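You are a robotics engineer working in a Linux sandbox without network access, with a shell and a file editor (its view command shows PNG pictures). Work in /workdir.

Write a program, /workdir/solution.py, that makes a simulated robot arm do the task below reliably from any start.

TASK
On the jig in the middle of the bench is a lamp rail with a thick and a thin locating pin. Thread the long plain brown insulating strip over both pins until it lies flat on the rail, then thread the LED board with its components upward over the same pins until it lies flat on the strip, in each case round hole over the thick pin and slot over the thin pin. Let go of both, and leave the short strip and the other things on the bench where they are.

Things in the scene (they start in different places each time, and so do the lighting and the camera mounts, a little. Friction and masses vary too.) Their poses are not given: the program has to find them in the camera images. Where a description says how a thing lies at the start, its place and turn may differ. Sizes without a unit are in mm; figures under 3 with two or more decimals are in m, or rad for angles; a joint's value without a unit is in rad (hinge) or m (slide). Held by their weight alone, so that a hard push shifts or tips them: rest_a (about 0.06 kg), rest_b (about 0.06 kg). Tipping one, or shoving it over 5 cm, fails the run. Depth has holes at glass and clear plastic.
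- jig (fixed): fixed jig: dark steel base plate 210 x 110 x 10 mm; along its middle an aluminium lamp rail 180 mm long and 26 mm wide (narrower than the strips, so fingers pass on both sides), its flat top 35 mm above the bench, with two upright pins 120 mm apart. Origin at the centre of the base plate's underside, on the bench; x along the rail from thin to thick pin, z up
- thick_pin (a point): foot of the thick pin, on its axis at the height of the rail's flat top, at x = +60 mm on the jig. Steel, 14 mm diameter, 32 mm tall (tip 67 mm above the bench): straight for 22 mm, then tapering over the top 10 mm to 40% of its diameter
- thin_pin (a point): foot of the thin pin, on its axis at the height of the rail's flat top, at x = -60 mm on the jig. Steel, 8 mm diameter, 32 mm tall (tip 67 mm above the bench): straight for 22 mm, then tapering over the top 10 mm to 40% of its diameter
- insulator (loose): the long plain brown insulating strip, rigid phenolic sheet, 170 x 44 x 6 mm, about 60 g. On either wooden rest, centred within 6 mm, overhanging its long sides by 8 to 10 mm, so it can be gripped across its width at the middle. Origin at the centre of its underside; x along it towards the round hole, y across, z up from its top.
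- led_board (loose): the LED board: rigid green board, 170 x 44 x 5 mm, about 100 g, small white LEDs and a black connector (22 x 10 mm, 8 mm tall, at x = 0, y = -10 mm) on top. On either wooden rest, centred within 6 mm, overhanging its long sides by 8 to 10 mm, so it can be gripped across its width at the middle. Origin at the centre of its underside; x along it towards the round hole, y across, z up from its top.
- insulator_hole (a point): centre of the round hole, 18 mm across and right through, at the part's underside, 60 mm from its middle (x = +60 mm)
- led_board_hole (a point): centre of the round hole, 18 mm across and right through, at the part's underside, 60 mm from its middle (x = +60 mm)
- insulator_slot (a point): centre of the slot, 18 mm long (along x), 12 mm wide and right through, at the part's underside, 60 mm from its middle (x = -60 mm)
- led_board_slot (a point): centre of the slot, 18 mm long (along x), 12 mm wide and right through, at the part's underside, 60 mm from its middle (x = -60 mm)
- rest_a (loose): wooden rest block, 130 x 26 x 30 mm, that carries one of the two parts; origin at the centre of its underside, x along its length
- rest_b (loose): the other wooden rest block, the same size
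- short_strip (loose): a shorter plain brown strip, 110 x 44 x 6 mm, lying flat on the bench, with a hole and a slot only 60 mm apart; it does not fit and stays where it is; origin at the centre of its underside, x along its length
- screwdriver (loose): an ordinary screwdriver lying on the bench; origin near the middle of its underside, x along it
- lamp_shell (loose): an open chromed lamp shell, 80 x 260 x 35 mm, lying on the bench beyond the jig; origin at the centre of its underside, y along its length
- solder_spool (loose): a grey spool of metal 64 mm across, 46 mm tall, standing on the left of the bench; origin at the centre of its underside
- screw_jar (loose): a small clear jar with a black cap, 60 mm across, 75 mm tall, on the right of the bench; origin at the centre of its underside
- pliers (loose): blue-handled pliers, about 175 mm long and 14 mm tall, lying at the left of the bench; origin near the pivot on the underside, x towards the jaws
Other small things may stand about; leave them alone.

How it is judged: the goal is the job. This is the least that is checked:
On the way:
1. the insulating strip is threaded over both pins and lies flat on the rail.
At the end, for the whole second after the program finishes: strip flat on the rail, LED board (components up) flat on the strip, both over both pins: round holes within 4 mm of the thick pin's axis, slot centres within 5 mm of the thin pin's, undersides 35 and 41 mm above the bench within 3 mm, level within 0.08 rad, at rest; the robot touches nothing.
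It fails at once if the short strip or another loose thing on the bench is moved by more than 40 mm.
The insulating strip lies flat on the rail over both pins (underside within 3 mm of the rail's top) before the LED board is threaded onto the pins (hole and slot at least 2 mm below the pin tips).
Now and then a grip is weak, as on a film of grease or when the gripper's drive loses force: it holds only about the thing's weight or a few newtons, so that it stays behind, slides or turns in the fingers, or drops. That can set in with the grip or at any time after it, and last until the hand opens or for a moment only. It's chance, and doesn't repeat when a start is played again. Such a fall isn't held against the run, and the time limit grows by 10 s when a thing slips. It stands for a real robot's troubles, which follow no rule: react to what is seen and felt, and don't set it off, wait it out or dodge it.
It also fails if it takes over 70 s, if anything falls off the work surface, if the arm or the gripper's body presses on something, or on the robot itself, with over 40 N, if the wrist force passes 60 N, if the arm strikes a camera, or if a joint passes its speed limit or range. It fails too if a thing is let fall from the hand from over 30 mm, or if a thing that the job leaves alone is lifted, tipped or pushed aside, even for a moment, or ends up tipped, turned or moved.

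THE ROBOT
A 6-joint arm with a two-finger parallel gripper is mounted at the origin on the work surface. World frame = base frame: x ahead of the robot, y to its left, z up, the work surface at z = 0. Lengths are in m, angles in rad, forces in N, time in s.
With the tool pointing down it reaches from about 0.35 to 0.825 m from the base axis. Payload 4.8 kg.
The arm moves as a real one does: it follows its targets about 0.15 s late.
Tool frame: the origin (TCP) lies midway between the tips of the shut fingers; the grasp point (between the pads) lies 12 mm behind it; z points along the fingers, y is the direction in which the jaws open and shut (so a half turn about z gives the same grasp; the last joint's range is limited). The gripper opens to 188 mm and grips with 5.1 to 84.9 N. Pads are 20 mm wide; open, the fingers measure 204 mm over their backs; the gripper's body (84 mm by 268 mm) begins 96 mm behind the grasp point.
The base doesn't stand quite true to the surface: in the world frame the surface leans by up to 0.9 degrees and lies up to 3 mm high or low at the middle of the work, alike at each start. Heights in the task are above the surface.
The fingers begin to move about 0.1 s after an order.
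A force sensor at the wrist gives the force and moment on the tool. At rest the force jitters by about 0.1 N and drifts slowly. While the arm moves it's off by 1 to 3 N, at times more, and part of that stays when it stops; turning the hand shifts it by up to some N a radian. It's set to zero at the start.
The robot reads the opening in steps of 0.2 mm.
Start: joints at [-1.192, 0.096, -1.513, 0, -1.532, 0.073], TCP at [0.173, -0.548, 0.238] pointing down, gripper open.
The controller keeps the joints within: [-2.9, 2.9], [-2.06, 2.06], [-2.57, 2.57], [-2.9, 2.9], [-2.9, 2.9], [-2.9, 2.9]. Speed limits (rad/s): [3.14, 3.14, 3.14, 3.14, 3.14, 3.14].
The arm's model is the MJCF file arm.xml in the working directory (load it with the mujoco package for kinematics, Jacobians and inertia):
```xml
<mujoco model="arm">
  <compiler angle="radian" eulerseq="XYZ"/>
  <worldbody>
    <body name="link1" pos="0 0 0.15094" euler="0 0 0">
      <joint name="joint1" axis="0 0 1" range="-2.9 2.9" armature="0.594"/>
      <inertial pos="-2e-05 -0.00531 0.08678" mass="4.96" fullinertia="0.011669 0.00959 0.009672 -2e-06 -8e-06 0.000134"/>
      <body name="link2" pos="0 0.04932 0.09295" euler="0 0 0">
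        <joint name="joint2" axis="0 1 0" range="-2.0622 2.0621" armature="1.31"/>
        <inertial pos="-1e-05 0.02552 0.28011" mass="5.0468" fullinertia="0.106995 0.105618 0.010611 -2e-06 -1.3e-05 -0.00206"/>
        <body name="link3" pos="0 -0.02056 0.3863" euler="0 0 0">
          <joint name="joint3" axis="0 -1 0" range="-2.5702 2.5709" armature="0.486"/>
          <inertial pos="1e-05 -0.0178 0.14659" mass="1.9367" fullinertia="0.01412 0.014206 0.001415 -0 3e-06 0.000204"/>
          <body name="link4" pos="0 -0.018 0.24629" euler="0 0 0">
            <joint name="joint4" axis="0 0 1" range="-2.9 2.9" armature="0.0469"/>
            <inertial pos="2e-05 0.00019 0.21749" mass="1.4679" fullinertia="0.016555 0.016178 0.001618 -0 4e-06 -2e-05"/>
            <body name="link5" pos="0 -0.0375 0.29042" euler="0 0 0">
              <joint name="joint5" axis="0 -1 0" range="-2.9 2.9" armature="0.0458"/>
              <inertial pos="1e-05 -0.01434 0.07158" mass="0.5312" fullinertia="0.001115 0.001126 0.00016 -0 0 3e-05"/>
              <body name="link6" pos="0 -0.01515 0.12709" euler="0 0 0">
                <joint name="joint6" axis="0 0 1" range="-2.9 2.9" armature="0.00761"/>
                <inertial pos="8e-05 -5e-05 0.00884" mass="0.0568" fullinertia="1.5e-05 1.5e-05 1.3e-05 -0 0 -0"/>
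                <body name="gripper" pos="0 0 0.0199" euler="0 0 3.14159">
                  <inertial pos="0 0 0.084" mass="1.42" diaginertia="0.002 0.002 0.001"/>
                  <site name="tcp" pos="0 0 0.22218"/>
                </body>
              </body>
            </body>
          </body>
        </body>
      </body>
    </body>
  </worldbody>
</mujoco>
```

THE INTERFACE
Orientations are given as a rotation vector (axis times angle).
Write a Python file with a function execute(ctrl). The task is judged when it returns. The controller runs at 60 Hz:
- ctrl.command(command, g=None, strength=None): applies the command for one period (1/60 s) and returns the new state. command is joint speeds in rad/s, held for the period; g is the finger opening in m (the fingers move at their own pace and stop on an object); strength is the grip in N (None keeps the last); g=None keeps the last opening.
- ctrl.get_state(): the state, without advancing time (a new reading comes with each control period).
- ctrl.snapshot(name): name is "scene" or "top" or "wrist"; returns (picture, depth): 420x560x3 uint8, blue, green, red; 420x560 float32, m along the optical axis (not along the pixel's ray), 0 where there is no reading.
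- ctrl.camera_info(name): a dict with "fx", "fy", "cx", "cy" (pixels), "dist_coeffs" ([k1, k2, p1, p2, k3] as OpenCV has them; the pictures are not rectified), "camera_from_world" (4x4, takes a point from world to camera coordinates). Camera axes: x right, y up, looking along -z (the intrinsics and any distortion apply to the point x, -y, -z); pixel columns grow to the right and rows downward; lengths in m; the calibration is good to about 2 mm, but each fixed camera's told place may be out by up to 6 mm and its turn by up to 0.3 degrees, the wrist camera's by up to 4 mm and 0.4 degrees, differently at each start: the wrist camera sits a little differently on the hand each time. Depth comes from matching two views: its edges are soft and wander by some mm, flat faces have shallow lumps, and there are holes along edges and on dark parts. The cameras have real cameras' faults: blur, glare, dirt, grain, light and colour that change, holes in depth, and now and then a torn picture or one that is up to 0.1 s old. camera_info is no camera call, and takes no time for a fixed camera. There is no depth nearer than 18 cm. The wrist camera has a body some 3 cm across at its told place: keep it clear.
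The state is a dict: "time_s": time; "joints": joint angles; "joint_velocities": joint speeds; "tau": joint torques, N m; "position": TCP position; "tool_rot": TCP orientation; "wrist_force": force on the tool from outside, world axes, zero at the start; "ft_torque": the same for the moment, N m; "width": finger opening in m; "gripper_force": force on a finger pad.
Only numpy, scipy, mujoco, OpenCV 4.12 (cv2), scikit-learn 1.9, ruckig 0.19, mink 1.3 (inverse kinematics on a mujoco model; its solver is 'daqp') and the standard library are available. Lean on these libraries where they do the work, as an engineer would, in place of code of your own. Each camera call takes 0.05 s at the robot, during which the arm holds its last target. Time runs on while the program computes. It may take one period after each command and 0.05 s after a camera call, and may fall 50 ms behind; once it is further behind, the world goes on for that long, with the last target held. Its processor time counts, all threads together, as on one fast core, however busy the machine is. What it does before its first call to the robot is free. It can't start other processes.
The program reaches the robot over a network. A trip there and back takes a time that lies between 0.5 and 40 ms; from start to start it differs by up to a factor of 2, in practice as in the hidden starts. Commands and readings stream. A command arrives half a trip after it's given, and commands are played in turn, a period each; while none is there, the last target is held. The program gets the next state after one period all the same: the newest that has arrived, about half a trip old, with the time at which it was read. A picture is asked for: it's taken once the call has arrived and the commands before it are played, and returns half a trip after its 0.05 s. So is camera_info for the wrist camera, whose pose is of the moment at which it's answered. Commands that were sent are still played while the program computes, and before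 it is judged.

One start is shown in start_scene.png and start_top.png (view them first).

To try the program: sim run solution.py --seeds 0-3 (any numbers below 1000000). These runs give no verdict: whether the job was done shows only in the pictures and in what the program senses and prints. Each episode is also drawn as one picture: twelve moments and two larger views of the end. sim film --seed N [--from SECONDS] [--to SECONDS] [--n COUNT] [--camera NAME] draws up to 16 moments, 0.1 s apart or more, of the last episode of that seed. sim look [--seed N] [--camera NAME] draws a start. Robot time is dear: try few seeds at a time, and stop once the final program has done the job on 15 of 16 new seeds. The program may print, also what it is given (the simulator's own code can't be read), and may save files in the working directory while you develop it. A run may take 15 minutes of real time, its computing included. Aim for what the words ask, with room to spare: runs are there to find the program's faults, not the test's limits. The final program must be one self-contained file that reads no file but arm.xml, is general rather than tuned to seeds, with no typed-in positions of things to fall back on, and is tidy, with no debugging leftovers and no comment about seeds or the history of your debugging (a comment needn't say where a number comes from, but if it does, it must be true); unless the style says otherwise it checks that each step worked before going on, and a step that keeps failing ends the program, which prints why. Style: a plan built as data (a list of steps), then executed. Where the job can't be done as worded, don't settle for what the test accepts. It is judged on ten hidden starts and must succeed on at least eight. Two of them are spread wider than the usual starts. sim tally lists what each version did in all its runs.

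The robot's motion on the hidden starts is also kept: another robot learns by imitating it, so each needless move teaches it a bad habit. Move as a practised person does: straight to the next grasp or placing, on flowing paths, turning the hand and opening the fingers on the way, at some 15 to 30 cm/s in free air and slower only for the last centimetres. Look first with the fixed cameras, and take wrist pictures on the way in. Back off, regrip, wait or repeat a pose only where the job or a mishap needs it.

```bash
cd /workdir; ls -la; sim --help; nproc; python -V
```

View /workdir/start_scene.png

View /workdir/start_top.png

```text
total 708
drwxr-xr-x  3 agent agent   4096 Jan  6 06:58 .
drwxr-xr-x 23 root  root    4096 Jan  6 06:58 ..
-rw-r--r--  1 agent agent   2080 Jan  1  1970 arm.xml
drwxr-xr-x  2 agent agent   4096 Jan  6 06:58 pics
-rw-r--r--  1 agent agent 361496 Jan  1  1970 start_scene.png
-rw-r--r--  1 agent agent 342587 Jan  1  1970 start_top.png
usage: sim [-h] {run,look,film,tally} ...

positional arguments:
  {run,look,film,tally}

options:
  -h, --help            show this help message and exit
4
Python 3.13.15
```

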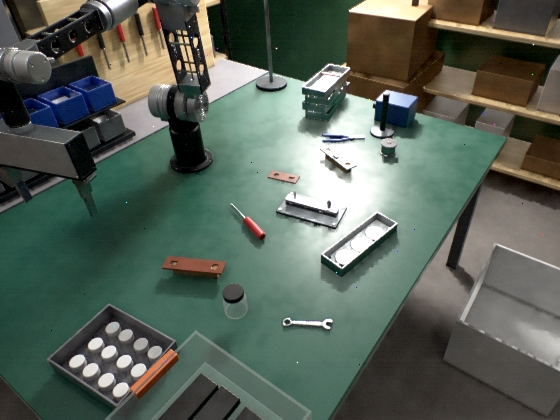

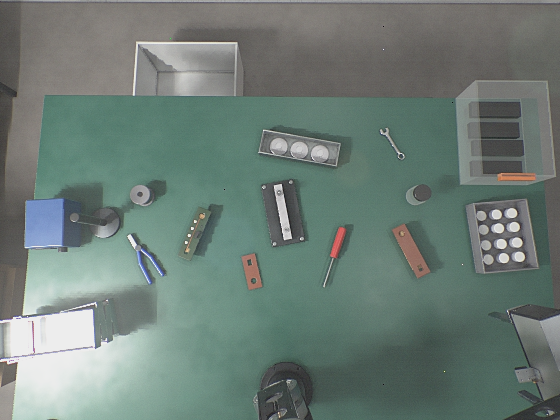

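```bash
cd /workdir; for c in run look film tally; do sim $c --help; done; ls pics; sim tally
```

```text
usage: sim run [-h] [--seeds SEEDS] [--film] program

positional arguments:
  program

options:
  -h, --help     show this help message and exit
  --seeds SEEDS
  --film
usage: sim look [-h] [--seed SEED] [--camera CAMERA]

options:
  -h, --help       show this help message and exit
  --seed SEED
  --camera CAMERA
usage: sim film [-h] [--seed SEED] [--from START] [--to STOP] [--n N]
                [--camera CAMERA]

options:
  -h, --help       show this help message and exit
  --seed SEED
  --from START
  --to STOP
  --n N
  --camera CAMERA
usage: sim tally [-h] [program]

positional arguments:
  program

options:
  -h, --help  show this help message and exit
no runs yet
```

```bash
cd /workdir; mkdir -p data; cat > probe.py <<'E'
import numpy as np, pickle, time, os, glob
def execute(ctrl):
    d={}
    d['state']=ctrl.get_state()
    for n in ['top','scene','wrist']:
        d[n]=[ctrl.snapshot(n) for _ in range(2)]
        d[n+'_info']=ctrl.camera_info(n)
    d['state2']=ctrl.get_state()
    k=len(glob.glob('data/p*.pkl'))
    pickle.dump(d,open('data/p%d_%d.pkl'%(k,os.getpid()),'wb'))
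    print(k,os.getpid(),d['state'],d['state2']['time_s'])
    for n in ['top','scene','wrist']: print(d[n+'_info'])
E
time sim run probe.py --seeds 0-5; ls data pics
```

```text
seed 0: ran (1.62 s)
  peaks (forces smoothed over 0.04 s; joint_speed as a share of its limit): {'wrist_N': 0.09, 'joint_speed': 0.0}
  printed:
    2 939 {'time_s': 0.0, 'joints': array([-1.19349108,  0.09646305, -1.51973307,  0.00460407, -1.52873209,
            0.0731076 ]), 'joint_velocities': array([ 0.00031703, -0.00110809, -0.00148909, -0.00076921, -0.00072877,
           -0.0002038 ]), 'tau': array([ 1.30199192e-01, -3.48858317e+01,  1.93931278e+01, -1.26655679e+00,
           -2.62016904e-01,  2.27934902e-02]), 'position': array([ 0.17341451, -0.5466853 ,  0.23462976]), 'tool_rot': array([-2.52761642e+00,  1.85611753e+00,  5.98483481e-04]), 'wrist_force': array([0., 0., 0.]), 'ft_torque': array([-5.86047481e-05, -8.24587528e-04,  4.98801571e-04]), 'gripper_force': 0.0, 'width': 0.18810000000000002} 0.3167
    {'fx': 360.6575, 'fy': 360.6575, 'cx': 279.5, 'cy': 209.5, 'dist_coeffs': array([-0.,  0.,  0.,  0.,  0.]), 'camera_from_world': array([[-0.00735886, -0.99984221,  0.01616774,  0.01027509],
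           [ 0.98956518, -0.00495469,  0.14400068, -0.55239416],
           [-0.14389786,  0.01705871,  0.9894455 , -1.11347966],
           [ 0.        ,  0.        ,  0.        ,  1.        ]])}
    {'fx': 428.05, 'fy': 428.05, 'cx': 306.8, 'cy': 195.23749999999998, 'dist_coeffs': array([0.0271, 0.    , 0.    , 0.    , 0.    ]), 'camera_from_world': array([[ 0.83692576,  0.54730487, -0.00355762, -0.46302314],
           [-0.35243125,  0.54387998,  0.76156863,  0.14175271],
           [ 0.41874514, -0.63612259,  0.6480745 , -1.65222169],
           [ 0.        ,  0.        ,  0.        ,  1.        ]])}
    {'fx': 200.74200988467877, 'fy': 201.35090609555192, 'cx': 284.30197693574956, 'cy': 208.67660626029655, 'dist_coeffs': array([0., 0., 0., 0., 0.]), 'camera_from_world': array([[-0.95393461, -0.29999374, -0.00353636,  0.02367572],
           [ 0.29246948, -0.92725249, -0.23380425, -0.52831148],
           [ 0.06686071, -0.22406824,  0.97227726, -0.57631771],
           [ 0.        ,  0.        ,  0.        ,  1.        ]])}
seed 1: ran (1.62 s)
  peaks (forces smoothed over 0.04 s; joint_speed as a share of its limit): {'wrist_N': 0.09, 'joint_speed': 0.0}
  printed:
    0 941 {'time_s': 0.0, 'joints': array([-1.19346079,  0.09649081, -1.51977531,  0.00457391, -1.52872353,
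            0.07318772]), 'joint_velocities': array([-0.00058936, -0.00046915, -0.00129578, -0.00027825,  0.00179342,
            0.00093985]), 'tau': array([  0.14251516, -34.96030626,  19.42123707,  -1.25812245,
            -0.19925747,   0.05296425]), 'position': array([ 0.17341569, -0.54667145,  0.23459281]), 'tool_rot': array([-2.52756549e+00,  1.85617485e+00,  7.05695661e-04]), 'wrist_force': array([0., 0., 0.]), 'ft_torque': array([0.00955744, 0.00637126, 0.00360135]), 'gripper_force': 0.0, 'width': 0.18810000000000002} 0.3167
    {'fx': 360.6575, 'fy': 360.6575, 'cx': 279.5, 'cy': 209.5, 'dist_coeffs': array([-0.,  0.,  0.,  0.,  0.]), 'camera_from_world': array([[-0.02033053, -0.99972544,  0.01164982,  0.0305559 ],
           [ 0.98820825, -0.01832487,  0.1520153 , -0.54579417],
           [-0.15176008,  0.014603  ,  0.98830948, -1.13323283],
           [ 0.        ,  0.        ,  0.        ,  1.        ]])}
    {'fx': 428.05, 'fy': 428.05, 'cx': 306.8, 'cy': 195.23749999999998, 'dist_coeffs': array([0.0271, 0.    , 0.    , 0.    , 0.    ]), 'camera_from_world': array([[ 8.40720084e-01,  5.41467614e-01,  1.60101032e-03,
            -4.67023792e-01],
           [-3.39973896e-01,  5.25561067e-01,  7.79873909e-01,
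             1.36353654e-01],
           [ 4.21435036e-01, -6.56199961e-01,  6.25934599e-01,
            -1.64600523e+00],
           [ 0.00000000e+00,  0.00000000e+00,  0.00000000e+00,
             1.00000000e+00]])}
    {'fx': 200.74200988467877, 'fy': 201.35090609555192, 'cx': 284.30197693574956, 'cy': 208.67660626029655, 'dist_coeffs': array([0., 0., 0., 0., 0.]), 'camera_from_world': array([[-0.95393461, -0.29999374, -0.00353636,  0.0236747 ],
           [ 0.29246948, -0.92725249, -0.23380425, -0.5283104 ],
           [ 0.06686071, -0.22406824,  0.97227726, -0.57632151],
           [ 0.        ,  0.        ,  0.        ,  1.        ]])}
seed 2: ran (1.62 s)
  peaks (forces smoothed over 0.04 s; joint_speed as a share of its limit): {'wrist_N': 0.09, 'joint_speed': 0.0}
  printed:
    3 940 {'time_s': 0.0, 'joints': array([-1.19342002,  0.09649185, -1.51975583,  0.00460124, -1.52875649,
            0.07321203]), 'joint_velocities': array([-0.00075281, -0.00128749,  0.00065698,  0.0002492 ,  0.00115832,
           -0.00116757]), 'tau': array([  0.13040322, -35.0103689 ,  19.39090827,  -1.26768899,
            -0.25686351,  -0.04083471]), 'position': array([ 0.17344568, -0.54665641,  0.23460128]), 'tool_rot': array([-2.52755493e+00,  1.85613715e+00,  7.02507830e-04]), 'wrist_force': array([0., 0., 0.]), 'ft_torque': array([-0.00014672,  0.00138849,  0.00104705]), 'gripper_force': 0.0, 'width': 0.18810000000000002} 0.325
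    {'fx': 360.6575, 'fy': 360.6575, 'cx': 279.5, 'cy': 209.5, 'dist_coeffs': array([-0.,  0.,  0.,  0.,  0.]), 'camera_from_world': array([[ 1.19208397e-02, -9.99072948e-01,  4.13659009e-02,
            -9.27512719e-04],
           [ 9.89002026e-01,  1.78795392e-02,  1.46817286e-01,
            -5.53572978e-01],
           [-1.47420782e-01,  3.91607745e-02,  9.88298309e-01,
            -1.14132658e+00],
           [ 0.00000000e+00,  0.00000000e+00,  0.00000000e+00,
             1.00000000e+00]])}
    {'fx': 428.05, 'fy': 428.05, 'cx': 306.8, 'cy': 195.23749999999998, 'dist_coeffs': array([0.0271, 0.    , 0.    , 0.    , 0.    ]), 'camera_from_world': array([[ 0.83809839,  0.54491424, -0.02568206, -0.46528537],
           [-0.3373088 ,  0.55464344,  0.76065329,  0.14878741],
           [ 0.42873519, -0.62883951,  0.64865014, -1.6512755 ],
           [ 0.        ,  0.        ,  0.        ,  1.        ]])}
    {'fx': 200.74200988467877, 'fy': 201.35090609555192, 'cx': 284.30197693574956, 'cy': 208.67660626029655, 'dist_coeffs': array([0., 0., 0., 0., 0.]), 'camera_from_world': array([[-0.95393461, -0.29999374, -0.00353636,  0.02367729],
           [ 0.29246948, -0.92725249, -0.23380425, -0.5283059 ],
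           [ 0.06686071, -0.22406824,  0.97227726, -0.57632318],
           [ 0.        ,  0.        ,  0.        ,  1.        ]])}
seed 3: ran (1.62 s)
  peaks (forces smoothed over 0.04 s; joint_speed as a share of its limit): {'wrist_N': 0.09, 'joint_speed': 0.0}
  printed:
    1 943 {'time_s': 0.0, 'joints': array([-1.1934494 ,  0.0964864 , -1.51978608,  0.0045978 , -1.52868276,
            0.07317176]), 'joint_velocities': array([-9.68663582e-04, -4.53199688e-05, -3.30744953e-05,  5.10113284e-04,
            1.05193337e-04, -8.59768812e-04]), 'tau': array([ 8.28685901e-02, -3.50944791e+01,  1.93781134e+01, -1.20397179e+00,
           -2.30063066e-01, -8.06869738e-03]), 'position': array([ 0.17343409, -0.54667626,  0.2345883 ]), 'tool_rot': array([-2.52758826e+00,  1.85614061e+00,  6.40093436e-04]), 'wrist_force': array([0., 0., 0.]), 'ft_torque': array([-0.00752404,  0.00117847,  0.00573577]), 'gripper_force': 0.0, 'width': 0.18810000000000002} 0.3167
    {'fx': 360.6575, 'fy': 360.6575, 'cx': 279.5, 'cy': 209.5, 'dist_coeffs': array([-0.,  0.,  0.,  0.,  0.]), 'camera_from_world': array([[ 0.02328561, -0.99970496,  0.00691134,  0.02013005],
           [ 0.99272873,  0.02393868,  0.11796867, -0.53390396],
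           [-0.11809931,  0.00411411,  0.99299327, -1.15349308],
           [ 0.        ,  0.        ,  0.        ,  1.        ]])}
    {'fx': 428.05, 'fy': 428.05, 'cx': 306.8, 'cy': 195.23749999999998, 'dist_coeffs': array([0.0271, 0.    , 0.    , 0.    , 0.    ]), 'camera_from_world': array([[ 0.83424999,  0.55131437, -0.00891145, -0.46174395],
           [-0.3515804 ,  0.54432339,  0.7616451 ,  0.16250368],
           [ 0.4247566 , -0.63226933,  0.64793312, -1.66112233],
           [ 0.        ,  0.        ,  0.        ,  1.        ]])}
    {'fx': 200.74200988467877, 'fy': 201.35090609555192, 'cx': 284.30197693574956, 'cy': 208.67660626029655, 'dist_coeffs': array([0., 0., 0., 0., 0.]), 'camera_from_world': array([[-0.95393461, -0.29999374, -0.00353636,  0.02367643],
           [ 0.29246948, -0.92725249, -0.23380425, -0.52830917],
           [ 0.06686071, -0.22406824,  0.97227726, -0.57631987],
           [ 0.        ,  0.        ,  0.        ,  1.        ]])}
seed 4: ran (1.62 s)
  peaks (forces smoothed over 0.04 s; joint_speed as a share of its limit): {'wrist_N': 0.09, 'joint_speed': 0.0}
  printed:
    5 2345 {'time_s': 0.0, 'joints': array([-1.19345365,  0.09649209, -1.51976438,  0.00462209, -1.52871721,
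            0.0731697 ]), 'joint_velocities': array([-0.00048166, -0.00038983, -0.00054933, -0.00080876, -0.00024083,
            0.00010798]), 'tau': array([ 1.20498564e-01, -3.50544349e+01,  1.93778590e+01, -1.24516667e+00,
           -3.07655037e-01, -3.10030371e-02]), 'position': array([ 0.17343852, -0.54666971,  0.23459546]), 'tool_rot': array([-2.52756088e+00,  1.85612660e+00,  6.44331803e-04]), 'wrist_force': array([0., 0., 0.]), 'ft_torque': array([ 0.00133471, -0.00249634,  0.01168167]), 'gripper_force': 0.0, 'width': 0.18810000000000002} 0.325
    {'fx': 360.6575, 'fy': 360.6575, 'cx': 279.5, 'cy': 209.5, 'dist_coeffs': array([-0.,  0.,  0.,  0.,  0.]), 'camera_from_world': array([[ 0.01321526, -0.99991109, -0.00178003,  0.02202771],
           [ 0.98765568,  0.01277537,  0.15611868, -0.55423031],
           [-0.15608205, -0.00382121,  0.9877367 , -1.13116119],
           [ 0.        ,  0.        ,  0.        ,  1.        ]])}
    {'fx': 428.05, 'fy': 428.05, 'cx': 306.8, 'cy': 195.23749999999998, 'dist_coeffs': array([0.0271, 0.    , 0.    , 0.    , 0.    ]), 'camera_from_world': array([[ 0.8293699 ,  0.55843167, -0.01731022, -0.45308126],
           [-0.34339229,  0.53394874,  0.77264512,  0.11923859],
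           [ 0.44071228, -0.63486441,  0.63460214, -1.65157032],
           [ 0.        ,  0.        ,  0.        ,  1.        ]])}
    {'fx': 200.74200988467877, 'fy': 201.35090609555192, 'cx': 284.30197693574956, 'cy': 208.67660626029655, 'dist_coeffs': array([0., 0., 0., 0., 0.]), 'camera_from_world': array([[-0.95393461, -0.29999374, -0.00353636,  0.02367328],
           [ 0.29246948, -0.92725249, -0.23380425, -0.52831177],
           [ 0.06686071, -0.22406824,  0.97227726, -0.57632229],
           [ 0.        ,  0.        ,  0.        ,  1.        ]])}
seed 5: ran (1.62 s)
  peaks (forces smoothed over 0.04 s; joint_speed as a share of its limit): {'wrist_N': 0.09, 'joint_speed': 0.0}
  printed:
    4 2348 {'time_s': 0.0, 'joints': array([-1.19344711,  0.09645997, -1.51977226,  0.00455161, -1.52871146,
            0.07313164]), 'joint_velocities': array([ 1.77527477e-05,  6.83088434e-04, -8.15520403e-04, -1.39355496e-03,
            7.68084588e-04, -2.24407103e-04]), 'tau': array([ 1.26116302e-01, -3.51585263e+01,  1.93209734e+01, -1.21898986e+00,
           -3.22898236e-01,  2.65169930e-02]), 'position': array([ 0.17341772, -0.54667769,  0.23461321]), 'tool_rot': array([-2.52766609e+00,  1.85611102e+00,  6.63020828e-04]), 'wrist_force': array([0., 0., 0.]), 'ft_torque': array([-0.01124233, -0.00395405, -0.00095913]), 'gripper_force': 0.0, 'width': 0.18810000000000002} 0.3167
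    {'fx': 360.6575, 'fy': 360.6575, 'cx': 279.5, 'cy': 209.5, 'dist_coeffs': array([-0.,  0.,  0.,  0.,  0.]), 'camera_from_world': array([[-0.01614747, -0.99939169,  0.03091129,  0.01744129],
           [ 0.99020502, -0.01169573,  0.13913028, -0.54140224],
           [-0.13868411,  0.03285512,  0.98979152, -1.12897908],
           [ 0.        ,  0.        ,  0.        ,  1.        ]])}
    {'fx': 428.05, 'fy': 428.05, 'cx': 306.8, 'cy': 195.23749999999998, 'dist_coeffs': array([0.0271, 0.    , 0.    , 0.    , 0.    ]), 'camera_from_world': array([[ 0.83590281,  0.54878497,  0.01007736, -0.47178671],
           [-0.35800998,  0.53121599,  0.76787917,  0.1497202 ],
           [ 0.41604729, -0.64548015,  0.64051543, -1.65330469],
           [ 0.        ,  0.        ,  0.        ,  1.        ]])}
    {'fx': 200.74200988467877, 'fy': 201.35090609555192, 'cx': 284.30197693574956, 'cy': 208.67660626029655, 'dist_coeffs': array([0., 0., 0., 0., 0.]), 'camera_from_world': array([[-0.95393461, -0.29999374, -0.00353636,  0.02367811],
           [ 0.29246948, -0.92725249, -0.23380425, -0.52830633],
           [ 0.06686071, -0.22406824,  0.97227726, -0.5763208 ],
           [ 0.        ,  0.        ,  0.        ,  1.        ]])}
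6 run
data:
p0_941.pkl
p1_943.pkl
p2_939.pkl
p3_940.pkl
p4_2348.pkl
p5_2345.pkl

pics:

real	0m10.329s
user	0m0.024s
sys	0m0.007s
```

```bash
cd /workdir; cat > v.py <<'E'
import pickle,glob,cv2,numpy as np,mujoco
from scipy.spatial.transform import Rotation as R
fs=sorted(glob.glob('data/p*.pkl'))
ims=[];dp=[]
for f in fs:
    d=pickle.load(open(f,'rb'))
    im,z=d['top'][0];i=d['top_info']
    T=np.linalg.inv(i['camera_from_world'])
    u,v=np.meshgrid(np.arange(560),np.arange(420))
    P=np.stack([(u-i['cx'])/i['fx']*z,-(v-i['cy'])/i['fy']*z,-z],-1)@T[:3,:3].T+T[:3,3]
    h=cv2.applyColorMap(np.clip((P[...,2]+.01)/.08*255,0,255).astype(np.uint8),cv2.COLORMAP_TURBO);h[z==0]=0
    c=lambda a:cv2.resize(a[110:330,110:470],None,fx=2.5,fy=2.5,interpolation=cv2.INTER_CUBIC)
    ims.append(np.hstack([c(im),c(h)]))
cv2.imwrite('pics/a.png',np.vstack(ims[:3]));cv2.imwrite('pics/b.png',np.vstack(ims[3:]))
cv2.imwrite('pics/w.png',cv2.resize(d['wrist'][0][0],None,fx=2,fy=2))
s=d['state'];Tt=np.eye(4);Tt[:3,:3]=R.from_rotvec(s['tool_rot']).as_matrix();Tt[:3,3]=s['position']
print(np.linalg.inv(Tt)@np.linalg.inv(d['wrist_info']['camera_from_world']))
m=mujoco.MjModel.from_xml_path('arm.xml');dd=mujoco.MjData(m);dd.qpos[:]=s['joints'];mujoco.mj_kinematics(m,dd);print(dd.site_xpos,s['position'],dd.site_xmat.reshape(3,3),Tt)
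E
python v.py
```

View /workdir/pics/a.png

View /workdir/pics/b.png

View /workdir/pics/w.png

```text
[[ 7.22352463e-04  9.73143222e-01  2.30199364e-01  7.41291864e-02]
 [ 9.99999400e-01 -5.13251277e-04 -9.68226079e-04 -2.16125803e-02]
 [-8.24072529e-04  2.30199925e-01 -9.73143009e-01 -2.02495922e-01]
 [ 0.00000000e+00  0.00000000e+00  0.00000000e+00  1.00000000e+00]]
[[ 0.17343852 -0.54666971  0.23459546]] [ 0.17343852 -0.54666971  0.23459546] [[ 0.29931944 -0.95414809  0.00304753]
 [-0.95414575 -0.29930323  0.00484421]
 [-0.00370996 -0.00435775 -0.99998362]] [[ 0.29931691 -0.95414889  0.00304753  0.17343852]
 [-0.95414654 -0.2993007   0.00484421 -0.54666971]
 [-0.00370997 -0.00435774 -0.99998362  0.23459546]
 [ 0.          0.          0.          1.        ]]
```

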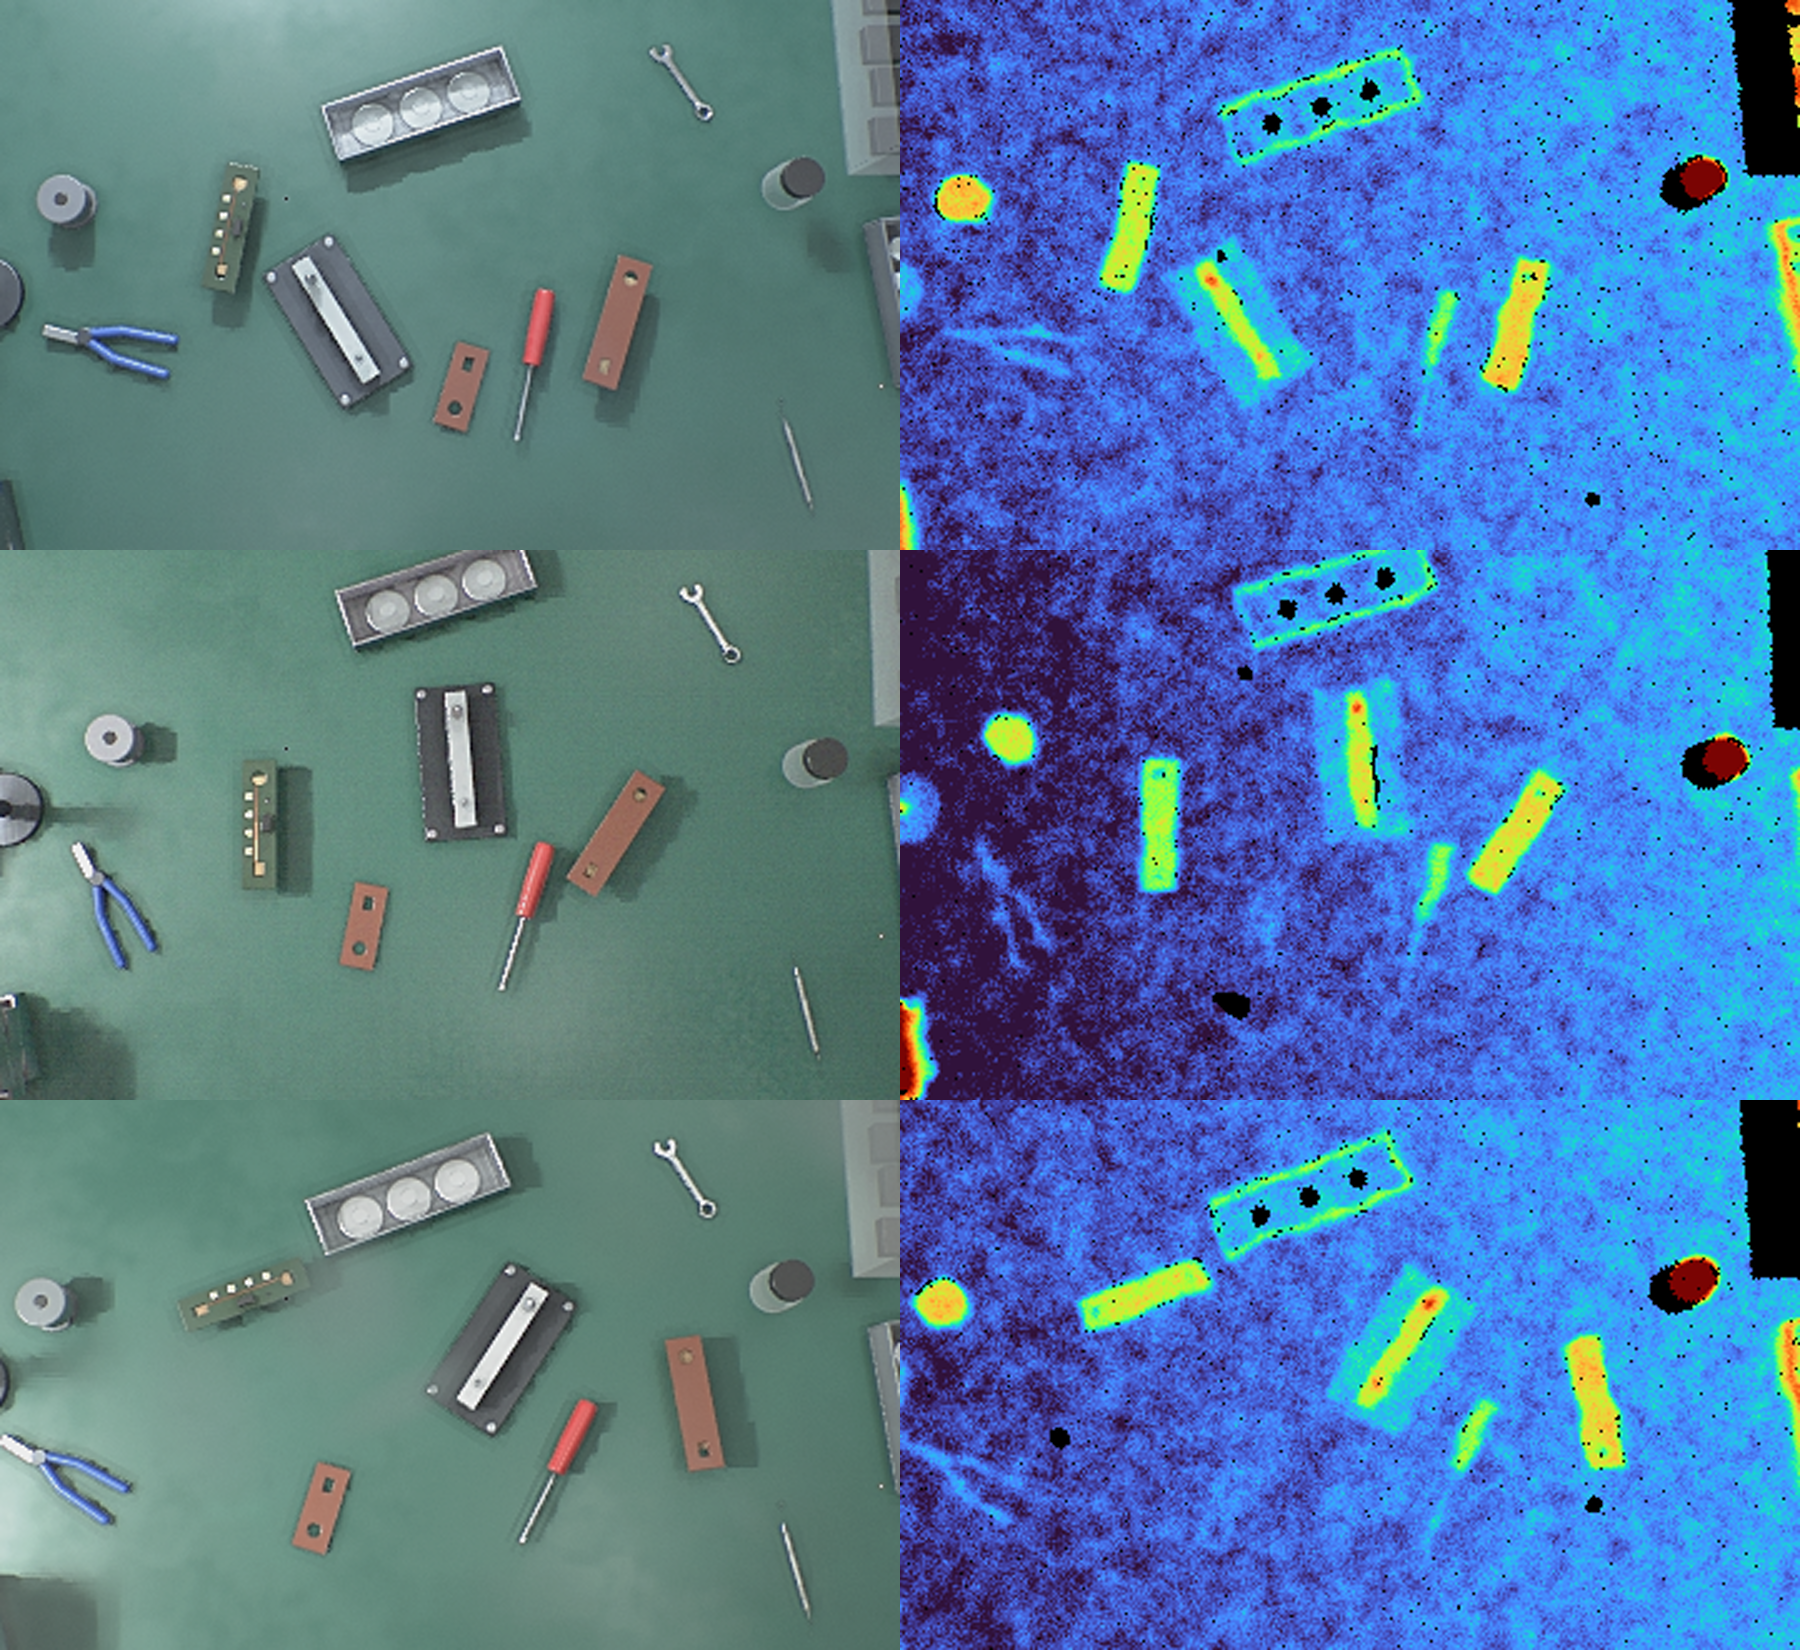

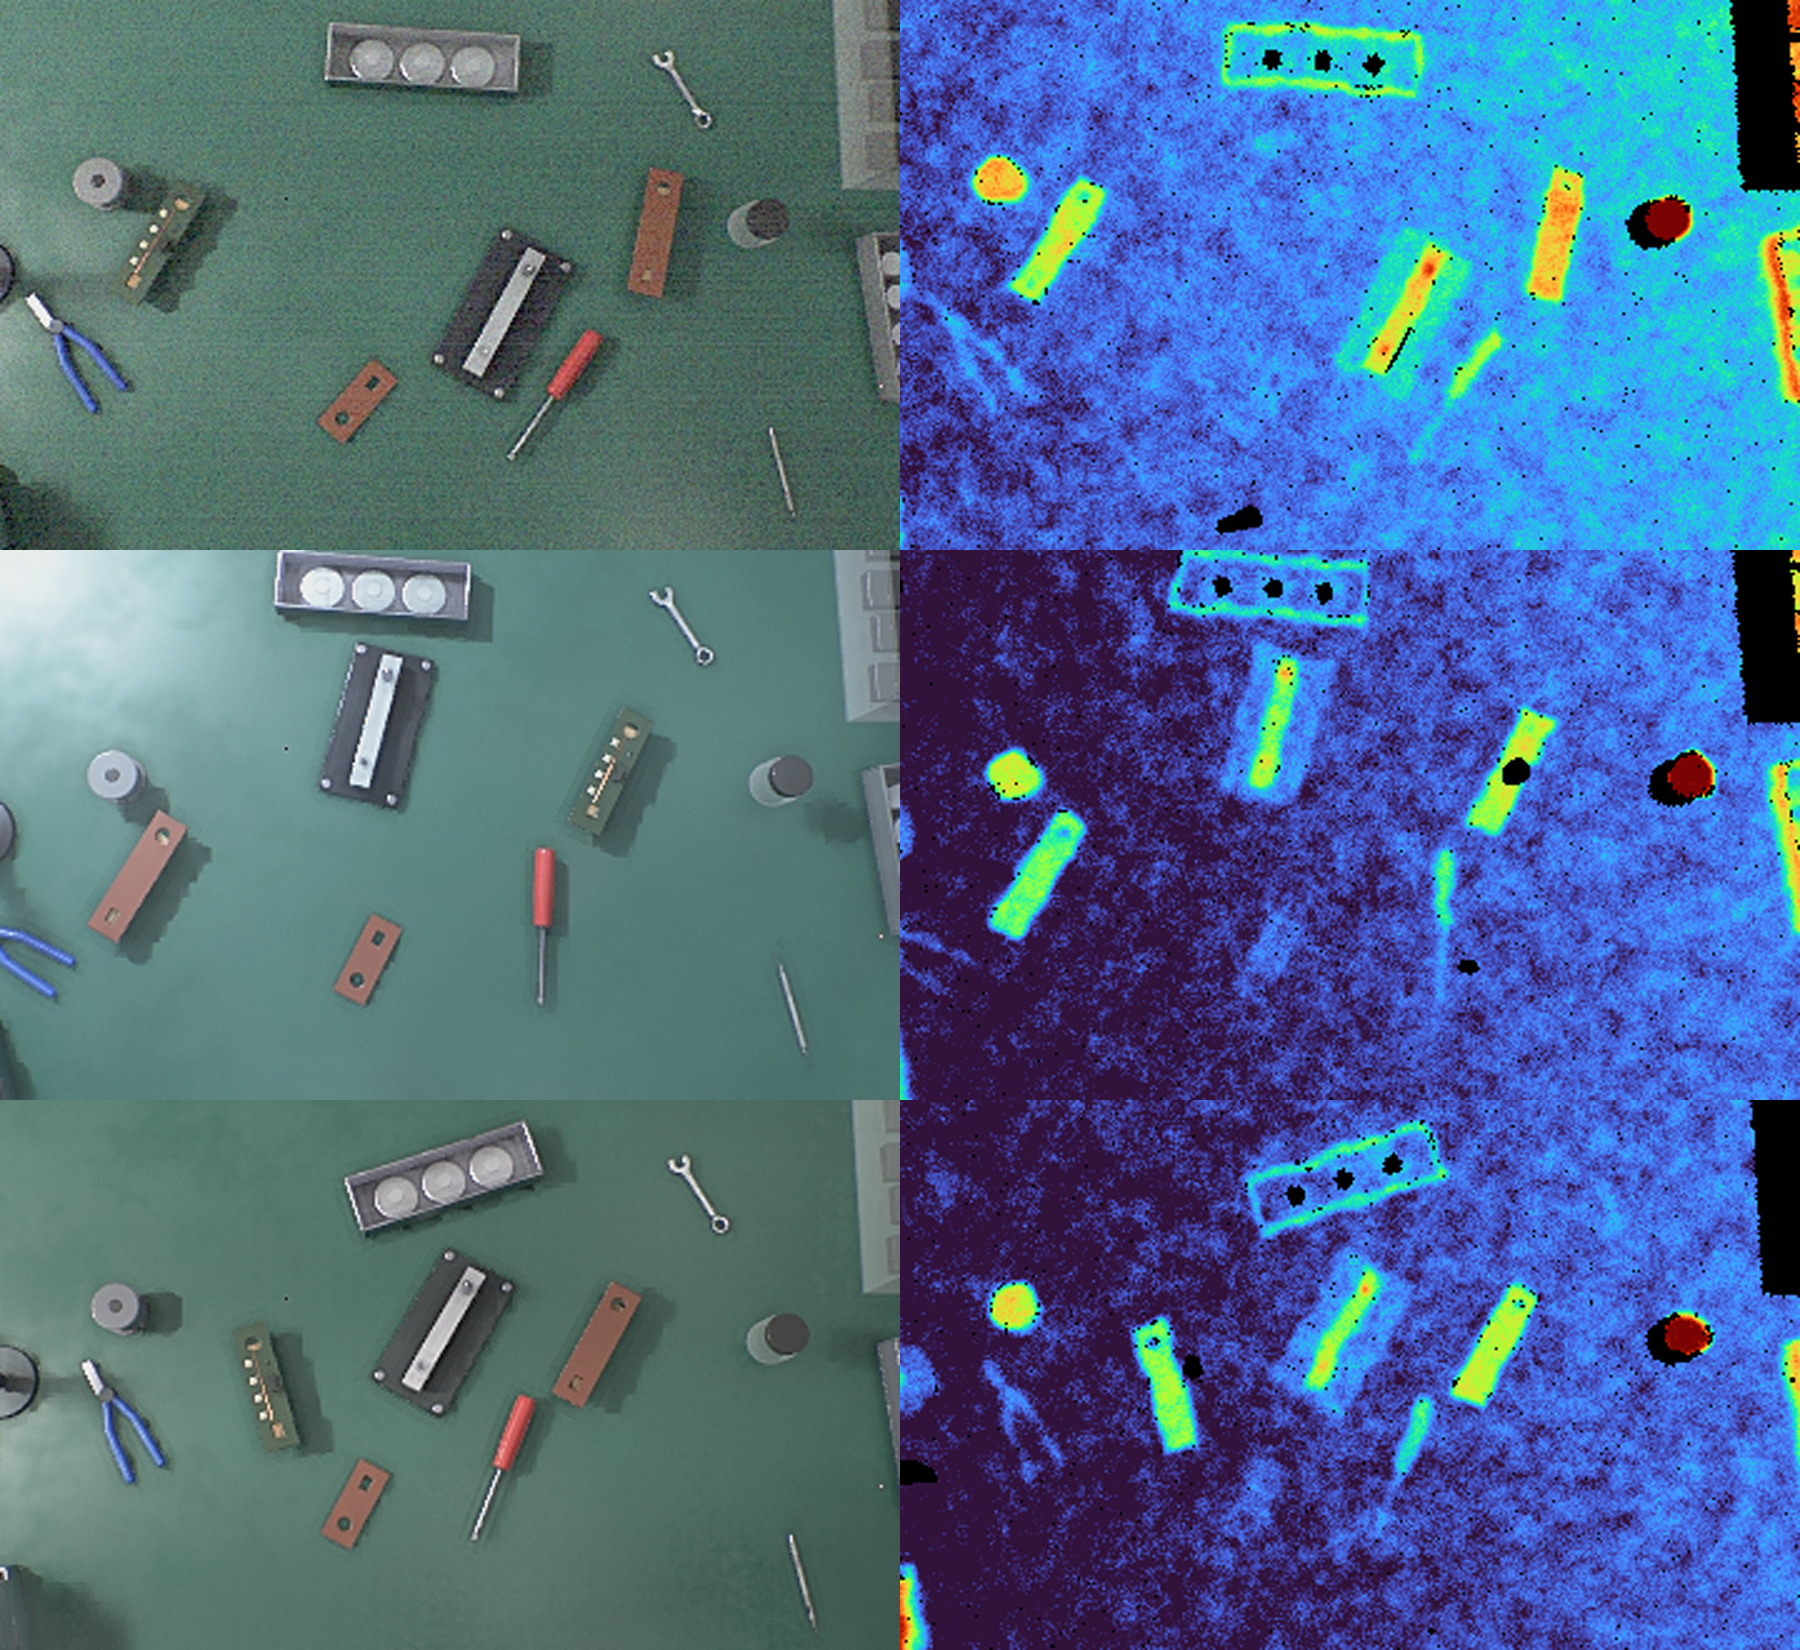

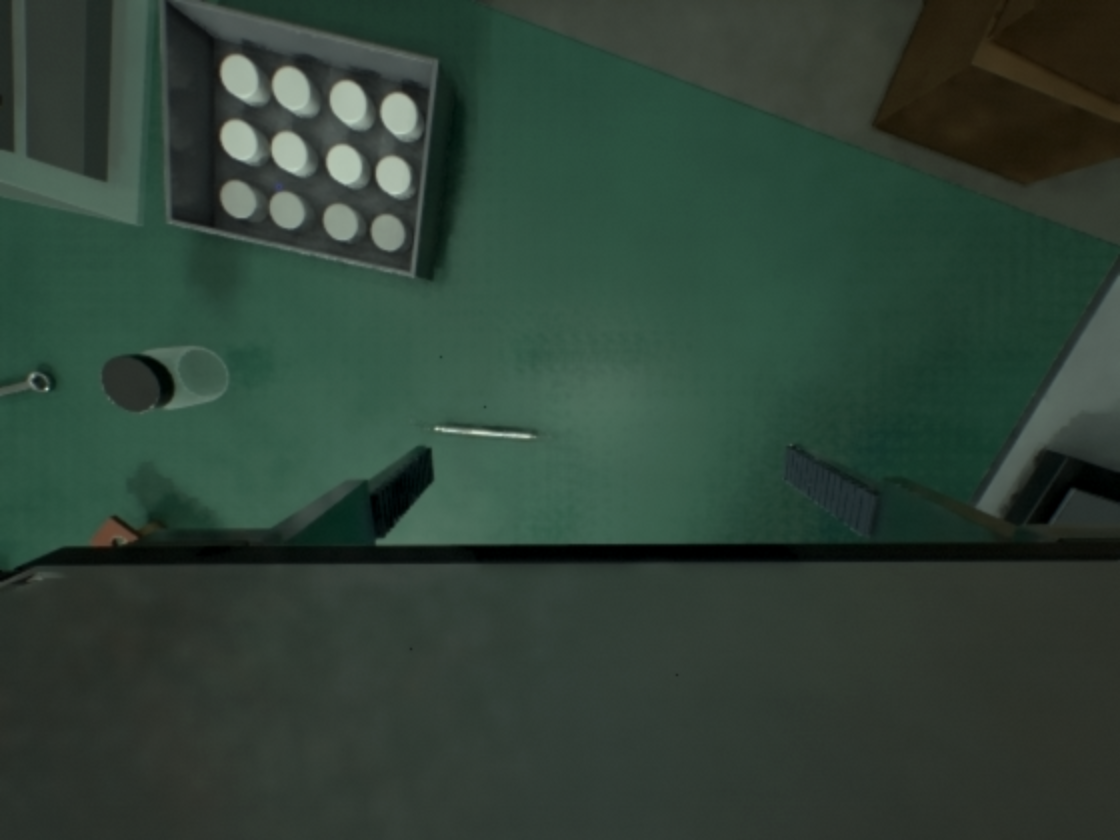

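```bash
cd /workdir; cat > lib0.py <<'E'
import numpy as np, cv2, mujoco, mink, ruckig, time
from scipy.spatial.transform import Rotation as Rot
cv2.setNumThreads(1)
DT=1/60
def cloud(z,i):
    T=np.linalg.inv(i['camera_from_world'])
    u,v=np.meshgrid(np.arange(560),np.arange(420))
    return np.stack([(u-i['cx'])/i['fx']*z,-(v-i['cy'])/i['fy']*z,-z],-1)@T[:3,:3].T+T[:3,3]
def proj(P,i):
    T=i['camera_from_world'];c=P@T[:3,:3].T+T[:3,3]
    return np.stack([i['cx']+i['fx']*c[...,0]/-c[...,2],i['cy']-i['fy']*c[...,1]/-c[...,2]],-1)
def coarse(im,z,i):
    P=cloud(z,i)
    m=(z>0)&(abs(P[...,2])<.03)&(P[...,0]>.3)&(P[...,0]<.85)&(abs(P[...,1])<.5)
    Q=P[m][::7];A=np.c_[Q[:,:2],np.ones(len(Q))];k=np.ones(len(Q),bool)
    for t in(.01,.006,.005,.005):
        pl=np.linalg.lstsq(A[k],Q[k,2],rcond=None)[0];k=abs(A@pl-Q[:,2])<t
    H=(P[...,2]-P[...,:2]@pl[:2]-pl[2]).astype(np.float32)
    s=.004
    X,Y=np.meshgrid(np.arange(.25,.92,s),np.arange(-.62,.62,s),indexing='ij')
    uv=proj(np.stack([X,Y,X*pl[0]+Y*pl[1]+pl[2]+.035],-1),i).astype(np.float32)
    h=cv2.remap(H,uv,None,cv2.INTER_NEAREST);ok=cv2.remap(z,uv,None,cv2.INTER_NEAREST)>0
    c=cv2.remap(im,uv,None,cv2.INTER_LINEAR).astype(np.float32)
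    up=np.where(ok,np.clip((h-.012)/.014,0,1),.5).astype(np.float32)
    a,b=np.meshgrid(np.arange(-28,29)*s,np.arange(-28,29)*s,indexing='ij')
    best=np.full(h.shape,-9.);ang=np.zeros(h.shape)
    for t in np.radians(np.arange(-90,90,3)):
        x=abs(a*np.cos(t)+b*np.sin(t));y=abs(-a*np.sin(t)+b*np.cos(t))
        inn=(x<.083)&(y<.013);out=(x<.106)&(y<.042)&~((x<.092)&(y<.026))
        r=cv2.filter2D(up,-1,(inn/inn.sum()-out/out.sum()).astype(np.float32))
        ang[r>best]=t;best=np.maximum(best,r)
    res=[]
    for _ in range(5):
        k=np.unravel_index(best.argmax(),best.shape);t=ang[k]
        x=abs((X-X[k])*np.cos(t)+(Y-Y[k])*np.sin(t));y=abs(-(X-X[k])*np.sin(t)+(Y-Y[k])*np.cos(t))
        res.append(dict(x=X[k],y=Y[k],yaw=t,s=best[k],col=np.median(c[(x<.08)&(y<.01)],0),side=np.median(h[(x<.09)&(y>.028)&(y<.05)]),h=np.median(h[(x<.08)&(y<.01)])))
        best[(x<.12)&(y<.04)]=-9
    return pl,res
def pick(res):
    r=res[:3]
    s=max(r,key=lambda d:d['col'][2]/d['col'][1]);r=[d for d in r if d is not s]
    j=max(r,key=lambda d:d['col'].sum());b=[d for d in r if d is not j][0]
    return s,b,j
def down(yaw): return Rot.from_euler('z',yaw).as_matrix()@np.diag([1.,-1,-1])
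class Arm:
    def __init__(s,ctrl):
        s.c=ctrl;s.m=mujoco.MjModel.from_xml_path('arm.xml');s.d=mujoco.MjData(s.m)
        s.st=ctrl.get_state();s.q=s.st['joints'].copy();s.log=[]
        s.otg=ruckig.Ruckig(4,DT);s.i=ruckig.InputParameter(4);s.o=ruckig.OutputParameter(4)
        R=Rot.from_rotvec(s.st['tool_rot']).as_matrix()
        s.i.current_position=[*s.st['position'],np.arctan2(R[1,0],R[0,0])]
        s.g=None;s.f=None
    def ik(s,p):
        q=s.q.copy();J=np.zeros((6,6))
        for _ in range(2):
            s.d.qpos[:]=q;mujoco.mj_kinematics(s.m,s.d);mujoco.mj_comPos(s.m,s.d);mujoco.mj_jacSite(s.m,s.d,J[:3],J[3:],0)
            e=np.r_[p[:3]-s.d.site_xpos[0],Rot.from_matrix(down(p[3])@s.d.site_xmat[0].reshape(3,3).T).as_rotvec()]
            q+=np.linalg.solve(J,e)
        return q
    def tick(s):
        p=np.array(s.i.current_position);v=np.clip((s.ik(p)-s.q)/DT,-2,2);s.q+=v*DT
        s.st=s.c.command(v,s.g,s.f);s.log.append((p,s.q.copy(),s.st))
    def move(s,p,v=.25,stop=None):
        s.i.target_position=list(p);s.i.max_velocity=[v,v,v,1.2];s.i.max_acceleration=[.8,.8,.8,4];s.i.max_jerk=[6,6,6,30]
        while True:
            r=s.otg.update(s.i,s.o);s.o.pass_to_input(s.i);s.tick()
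            if r!=ruckig.Result.Working:break
            if stop and stop():
                s.i.current_velocity=[0]*4;s.i.current_acceleration=[0]*4;break
    def wait(s,t):
        for _ in range(int(t/DT)):s.tick()
E
cat > v.py <<'E'
import pickle,glob
from lib0 import *
np.set_printoptions(precision=4,suppress=True)
for f in sorted(glob.glob('data/p*.pkl')):
    d=pickle.load(open(f,'rb'));t=time.time()
    pl,res=coarse(*d['top'][0],d['top_info']);print(f,pl,time.time()-t)
    for r in res:print('  ',{k:np.round(v,3).tolist() for k,v in r.items()})
E
python v.py
cat > probe2.py <<'E'
import sys,pickle,os
sys.path.insert(0,'/workdir')
E
cat lib0.py > probe2.py; cat >> probe2.py <<'E'
import pickle,os
def execute(ctrl):
    D=[]
    def snap(tag,n='wrist'):
        im,z=ctrl.snapshot(n);D.append(dict(tag=tag,im=im,z=z,info=ctrl.camera_info(n),st=ctrl.get_state()))
    snap('top','top');snap('start')
    pl,res=coarse(D[0]['im'],D[0]['z'],D[0]['info']);s,b,j=pick(res)
    a=Arm(ctrl);a.g=.08
    P=lambda o,z,dy=0:[o['x']-dy*np.sin(o['yaw']),o['y']+dy*np.cos(o['yaw']),z,o['yaw']]
    a.move([.5,-.2,.2,-.3])
    for o,nm in((b,'board'),(s,'strip')):
        a.move(P(o,.13));a.wait(.5);snap(nm+'130')
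        a.move(P(o,.08));a.wait(.5);snap(nm+'80')
        a.move(P(o,.028),.08);a.wait(.5);snap(nm+'28')
        a.g=.03;a.f=40;a.wait(1);snap(nm+'grip')
        a.move(P(o,.11));a.wait(.5);snap(nm+'lift')
        a.move(P(j,.11,.06));a.wait(.5);snap(nm+'jigside')
        a.move(P(j,.11));a.wait(.5);snap(nm+'jig110')
        a.move(P(j,.082));a.wait(.5);snap(nm+'jig82')
        a.move(P(j,.11));a.move(P(o,.11));a.move(P(o,.029),.1);a.wait(.4);a.g=.08;a.wait(.6);a.move(P(o,.13))
    a.move(P(j,.13));a.wait(.5);snap('jig130');a.move(P(j,.085));a.wait(.5);snap('jig85')
    pickle.dump((D,a.log,(pl,s,b,j)),open('data/q%d.pkl'%os.getpid(),'wb'));print(os.getpid())
E
sim run probe2.py --seeds 0-1
```

```text
data/p0_941.pkl [-0.0001 -0.0103  0.0022] 0.2034461498260498
   {'x': 0.582, 'y': 0.272, 'yaw': -0.209, 's': 0.977, 'col': [102.0, 113.0, 97.0], 'side': -0.0, 'h': 0.03400000184774399}
   {'x': 0.446, 'y': -0.228, 'yaw': -0.367, 's': 0.969, 'col': [98.0, 107.0, 148.0], 'side': 0.0010000000474974513, 'h': 0.03500000014901161}
   {'x': 0.458, 'y': 0.136, 'yaw': 0.576, 's': 0.917, 'col': [217.0, 213.0, 200.0], 'side': 0.008999999612569809, 'h': 0.032999999821186066}
   {'x': 0.482, 'y': -0.588, 'yaw': 0.052, 's': 0.662, 'col': [115.0, 107.0, 97.0], 'side': -0.0, 'h': 0.03400000184774399}
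   {'x': 0.25, 'y': 0.596, 'yaw': -1.518, 's': 0.484, 'col': [99.5, 101.0, 74.0], 'side': -0.0010000000474974513, 'h': 0.017000000923871994}
data/p1_943.pkl [ 0.0034 -0.0175 -0.0027] 0.18653607368469238
   {'x': 0.494, 'y': -0.216, 'yaw': -0.576, 's': 0.981, 'col': [91.0, 106.0, 152.0], 'side': 0.0010000000474974513, 'h': 0.03500000014901161}
   {'x': 0.498, 'y': 0.248, 'yaw': 0.0, 's': 0.976, 'col': [103.0, 122.0, 109.0], 'side': 0.0, 'h': 0.03400000184774399}
   {'x': 0.59, 'y': -0.012, 'yaw': 0.105, 's': 0.949, 'col': [207.0, 207.0, 202.0], 'side': 0.008999999612569809, 'h': 0.035999998450279236}
   {'x': 0.25, 'y': 0.612, 'yaw': -1.571, 's': 0.773, 'col': [91.0, 90.0, 79.0], 'side': -0.0010000000474974513, 'h': 0.07800000160932541}
   {'x': 0.446, 'y': -0.612, 'yaw': 0.209, 's': 0.622, 'col': [139.0, 135.0, 131.0], 'side': 0.0010000000474974513, 'h': 0.03500000014901161}
data/p2_939.pkl [ 0.003  -0.0122 -0.0002] 0.18198299407958984
   {'x': 0.482, 'y': -0.336, 'yaw': 0.157, 's': 0.964, 'col': [96.0, 110.0, 153.0], 'side': 0.0, 'h': 0.03400000184774399}
   {'x': 0.626, 'y': 0.24, 'yaw': -1.204, 's': 0.962, 'col': [104.0, 121.0, 107.0], 'side': 0.0010000000474974513, 'h': 0.03500000014901161}
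   {'x': 0.558, 'y': -0.092, 'yaw': -0.576, 's': 0.935, 'col': [221.0, 222.0, 220.0], 'side': 0.009999999776482582, 'h': 0.03400000184774399}
   {'x': 0.25, 'y': 0.604, 'yaw': -1.518, 's': 0.684, 'col': [125.0, 127.0, 108.0], 'side': -0.0020000000949949026, 'h': 0.054999999701976776}
   {'x': 0.446, 'y': -0.604, 'yaw': 0.209, 's': 0.546, 'col': [132.0, 129.0, 120.0], 'side': 0.0, 'h': 0.03400000184774399}
data/p3_940.pkl [ 0.0063 -0.0144  0.0007] 0.18557262420654297
   {'x': 0.578, 'y': -0.3, 'yaw': -0.262, 's': 0.981, 'col': [74.0, 90.0, 131.0], 'side': 0.0, 'h': 0.03500000014901161}
   {'x': 0.562, 'y': 0.352, 'yaw': -0.524, 's': 0.97, 'col': [92.0, 106.0, 97.0], 'side': 0.0010000000474974513, 'h': 0.032999999821186066}
   {'x': 0.478, 'y': -0.1, 'yaw': -0.524, 's': 0.942, 'col': [175.0, 174.0, 171.0], 'side': 0.009999999776482582, 'h': 0.03500000014901161}
   {'x': 0.25, 'y': 0.612, 'yaw': -1.571, 's': 0.806, 'col': [69.0, 72.0, 56.0], 'side': 0.0, 'h': 0.08399999886751175}
   {'x': 0.502, 'y': -0.596, 'yaw': 0.052, 's': 0.561, 'col': [112.0, 113.0, 109.0], 'side': 0.0, 'h': 0.035999998450279236}
data/p4_2348.pkl [ 0.0032 -0.0137 -0.0067] 0.18140339851379395
   {'x': 0.454, 'y': 0.376, 'yaw': -0.524, 's': 0.972, 'col': [126.0, 132.0, 170.0], 'side': 0.0010000000474974513, 'h': 0.03400000184774399}
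   {'x': 0.646, 'y': 0.072, 'yaw': -0.262, 's': 0.943, 'col': [226.0, 217.0, 204.0], 'side': 0.008999999612569809, 'h': 0.032999999821186066}
   {'x': 0.578, 'y': -0.232, 'yaw': -0.524, 's': 0.905, 'col': [100.0, 110.0, 95.0], 'side': -0.0, 'h': 0.03500000014901161}
   {'x': 0.25, 'y': 0.604, 'yaw': -1.571, 's': 0.726, 'col': [89.0, 83.0, 64.0], 'side': 0.0010000000474974513, 'h': 0.05400000140070915}
   {'x': 0.446, 'y': -0.604, 'yaw': 0.209, 's': 0.582, 'col': [128.0, 120.0, 109.0], 'side': 0.0010000000474974513, 'h': 0.03400000184774399}
data/p5_2345.pkl [ 0.003  -0.0126 -0.0068] 0.1846301555633545
   {'x': 0.566, 'y': -0.196, 'yaw': -0.524, 's': 0.977, 'col': [81.0, 93.0, 134.0], 'side': -0.0, 'h': 0.03500000014901161}
   {'x': 0.506, 'y': 0.236, 'yaw': 0.314, 's': 0.919, 'col': [89.0, 104.0, 92.0], 'side': -0.0010000000474974513, 'h': 0.035999998450279236}
   {'x': 0.586, 'y': 0.004, 'yaw': -0.524, 's': 0.903, 'col': [191.0, 188.0, 190.0], 'side': 0.008999999612569809, 'h': 0.03400000184774399}
   {'x': 0.25, 'y': 0.604, 'yaw': -1.518, 's': 0.667, 'col': [86.0, 81.0, 69.5], 'side': -0.0020000000949949026, 'h': 0.04899999871850014}
   {'x': 0.486, 'y': -0.592, 'yaw': 0.052, 's': 0.609, 'col': [111.0, 106.0, 102.0], 'side': -0.0010000000474974513, 'h': 0.03400000184774399}
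seed 0: ran (42.05 s, 0.31 s of it while the program computed)
  peaks (forces smoothed over 0.04 s; joint_speed as a share of its limit): {'wrist_N': 3.73, 'joint_speed': 0.36}
  printed:
    3016
seed 1: ran (42.28 s, 0.4 s of it while the program computed)
  peaks (forces smoothed over 0.04 s; joint_speed as a share of its limit): {'wrist_N': 3.69, 'joint_speed': 0.44}
  printed:
    3017
seed 0 drawn, picture: /workdir/pics/film_8_0.png
seed 1 drawn, picture: /workdir/pics/film_8_1.png
2 run
```

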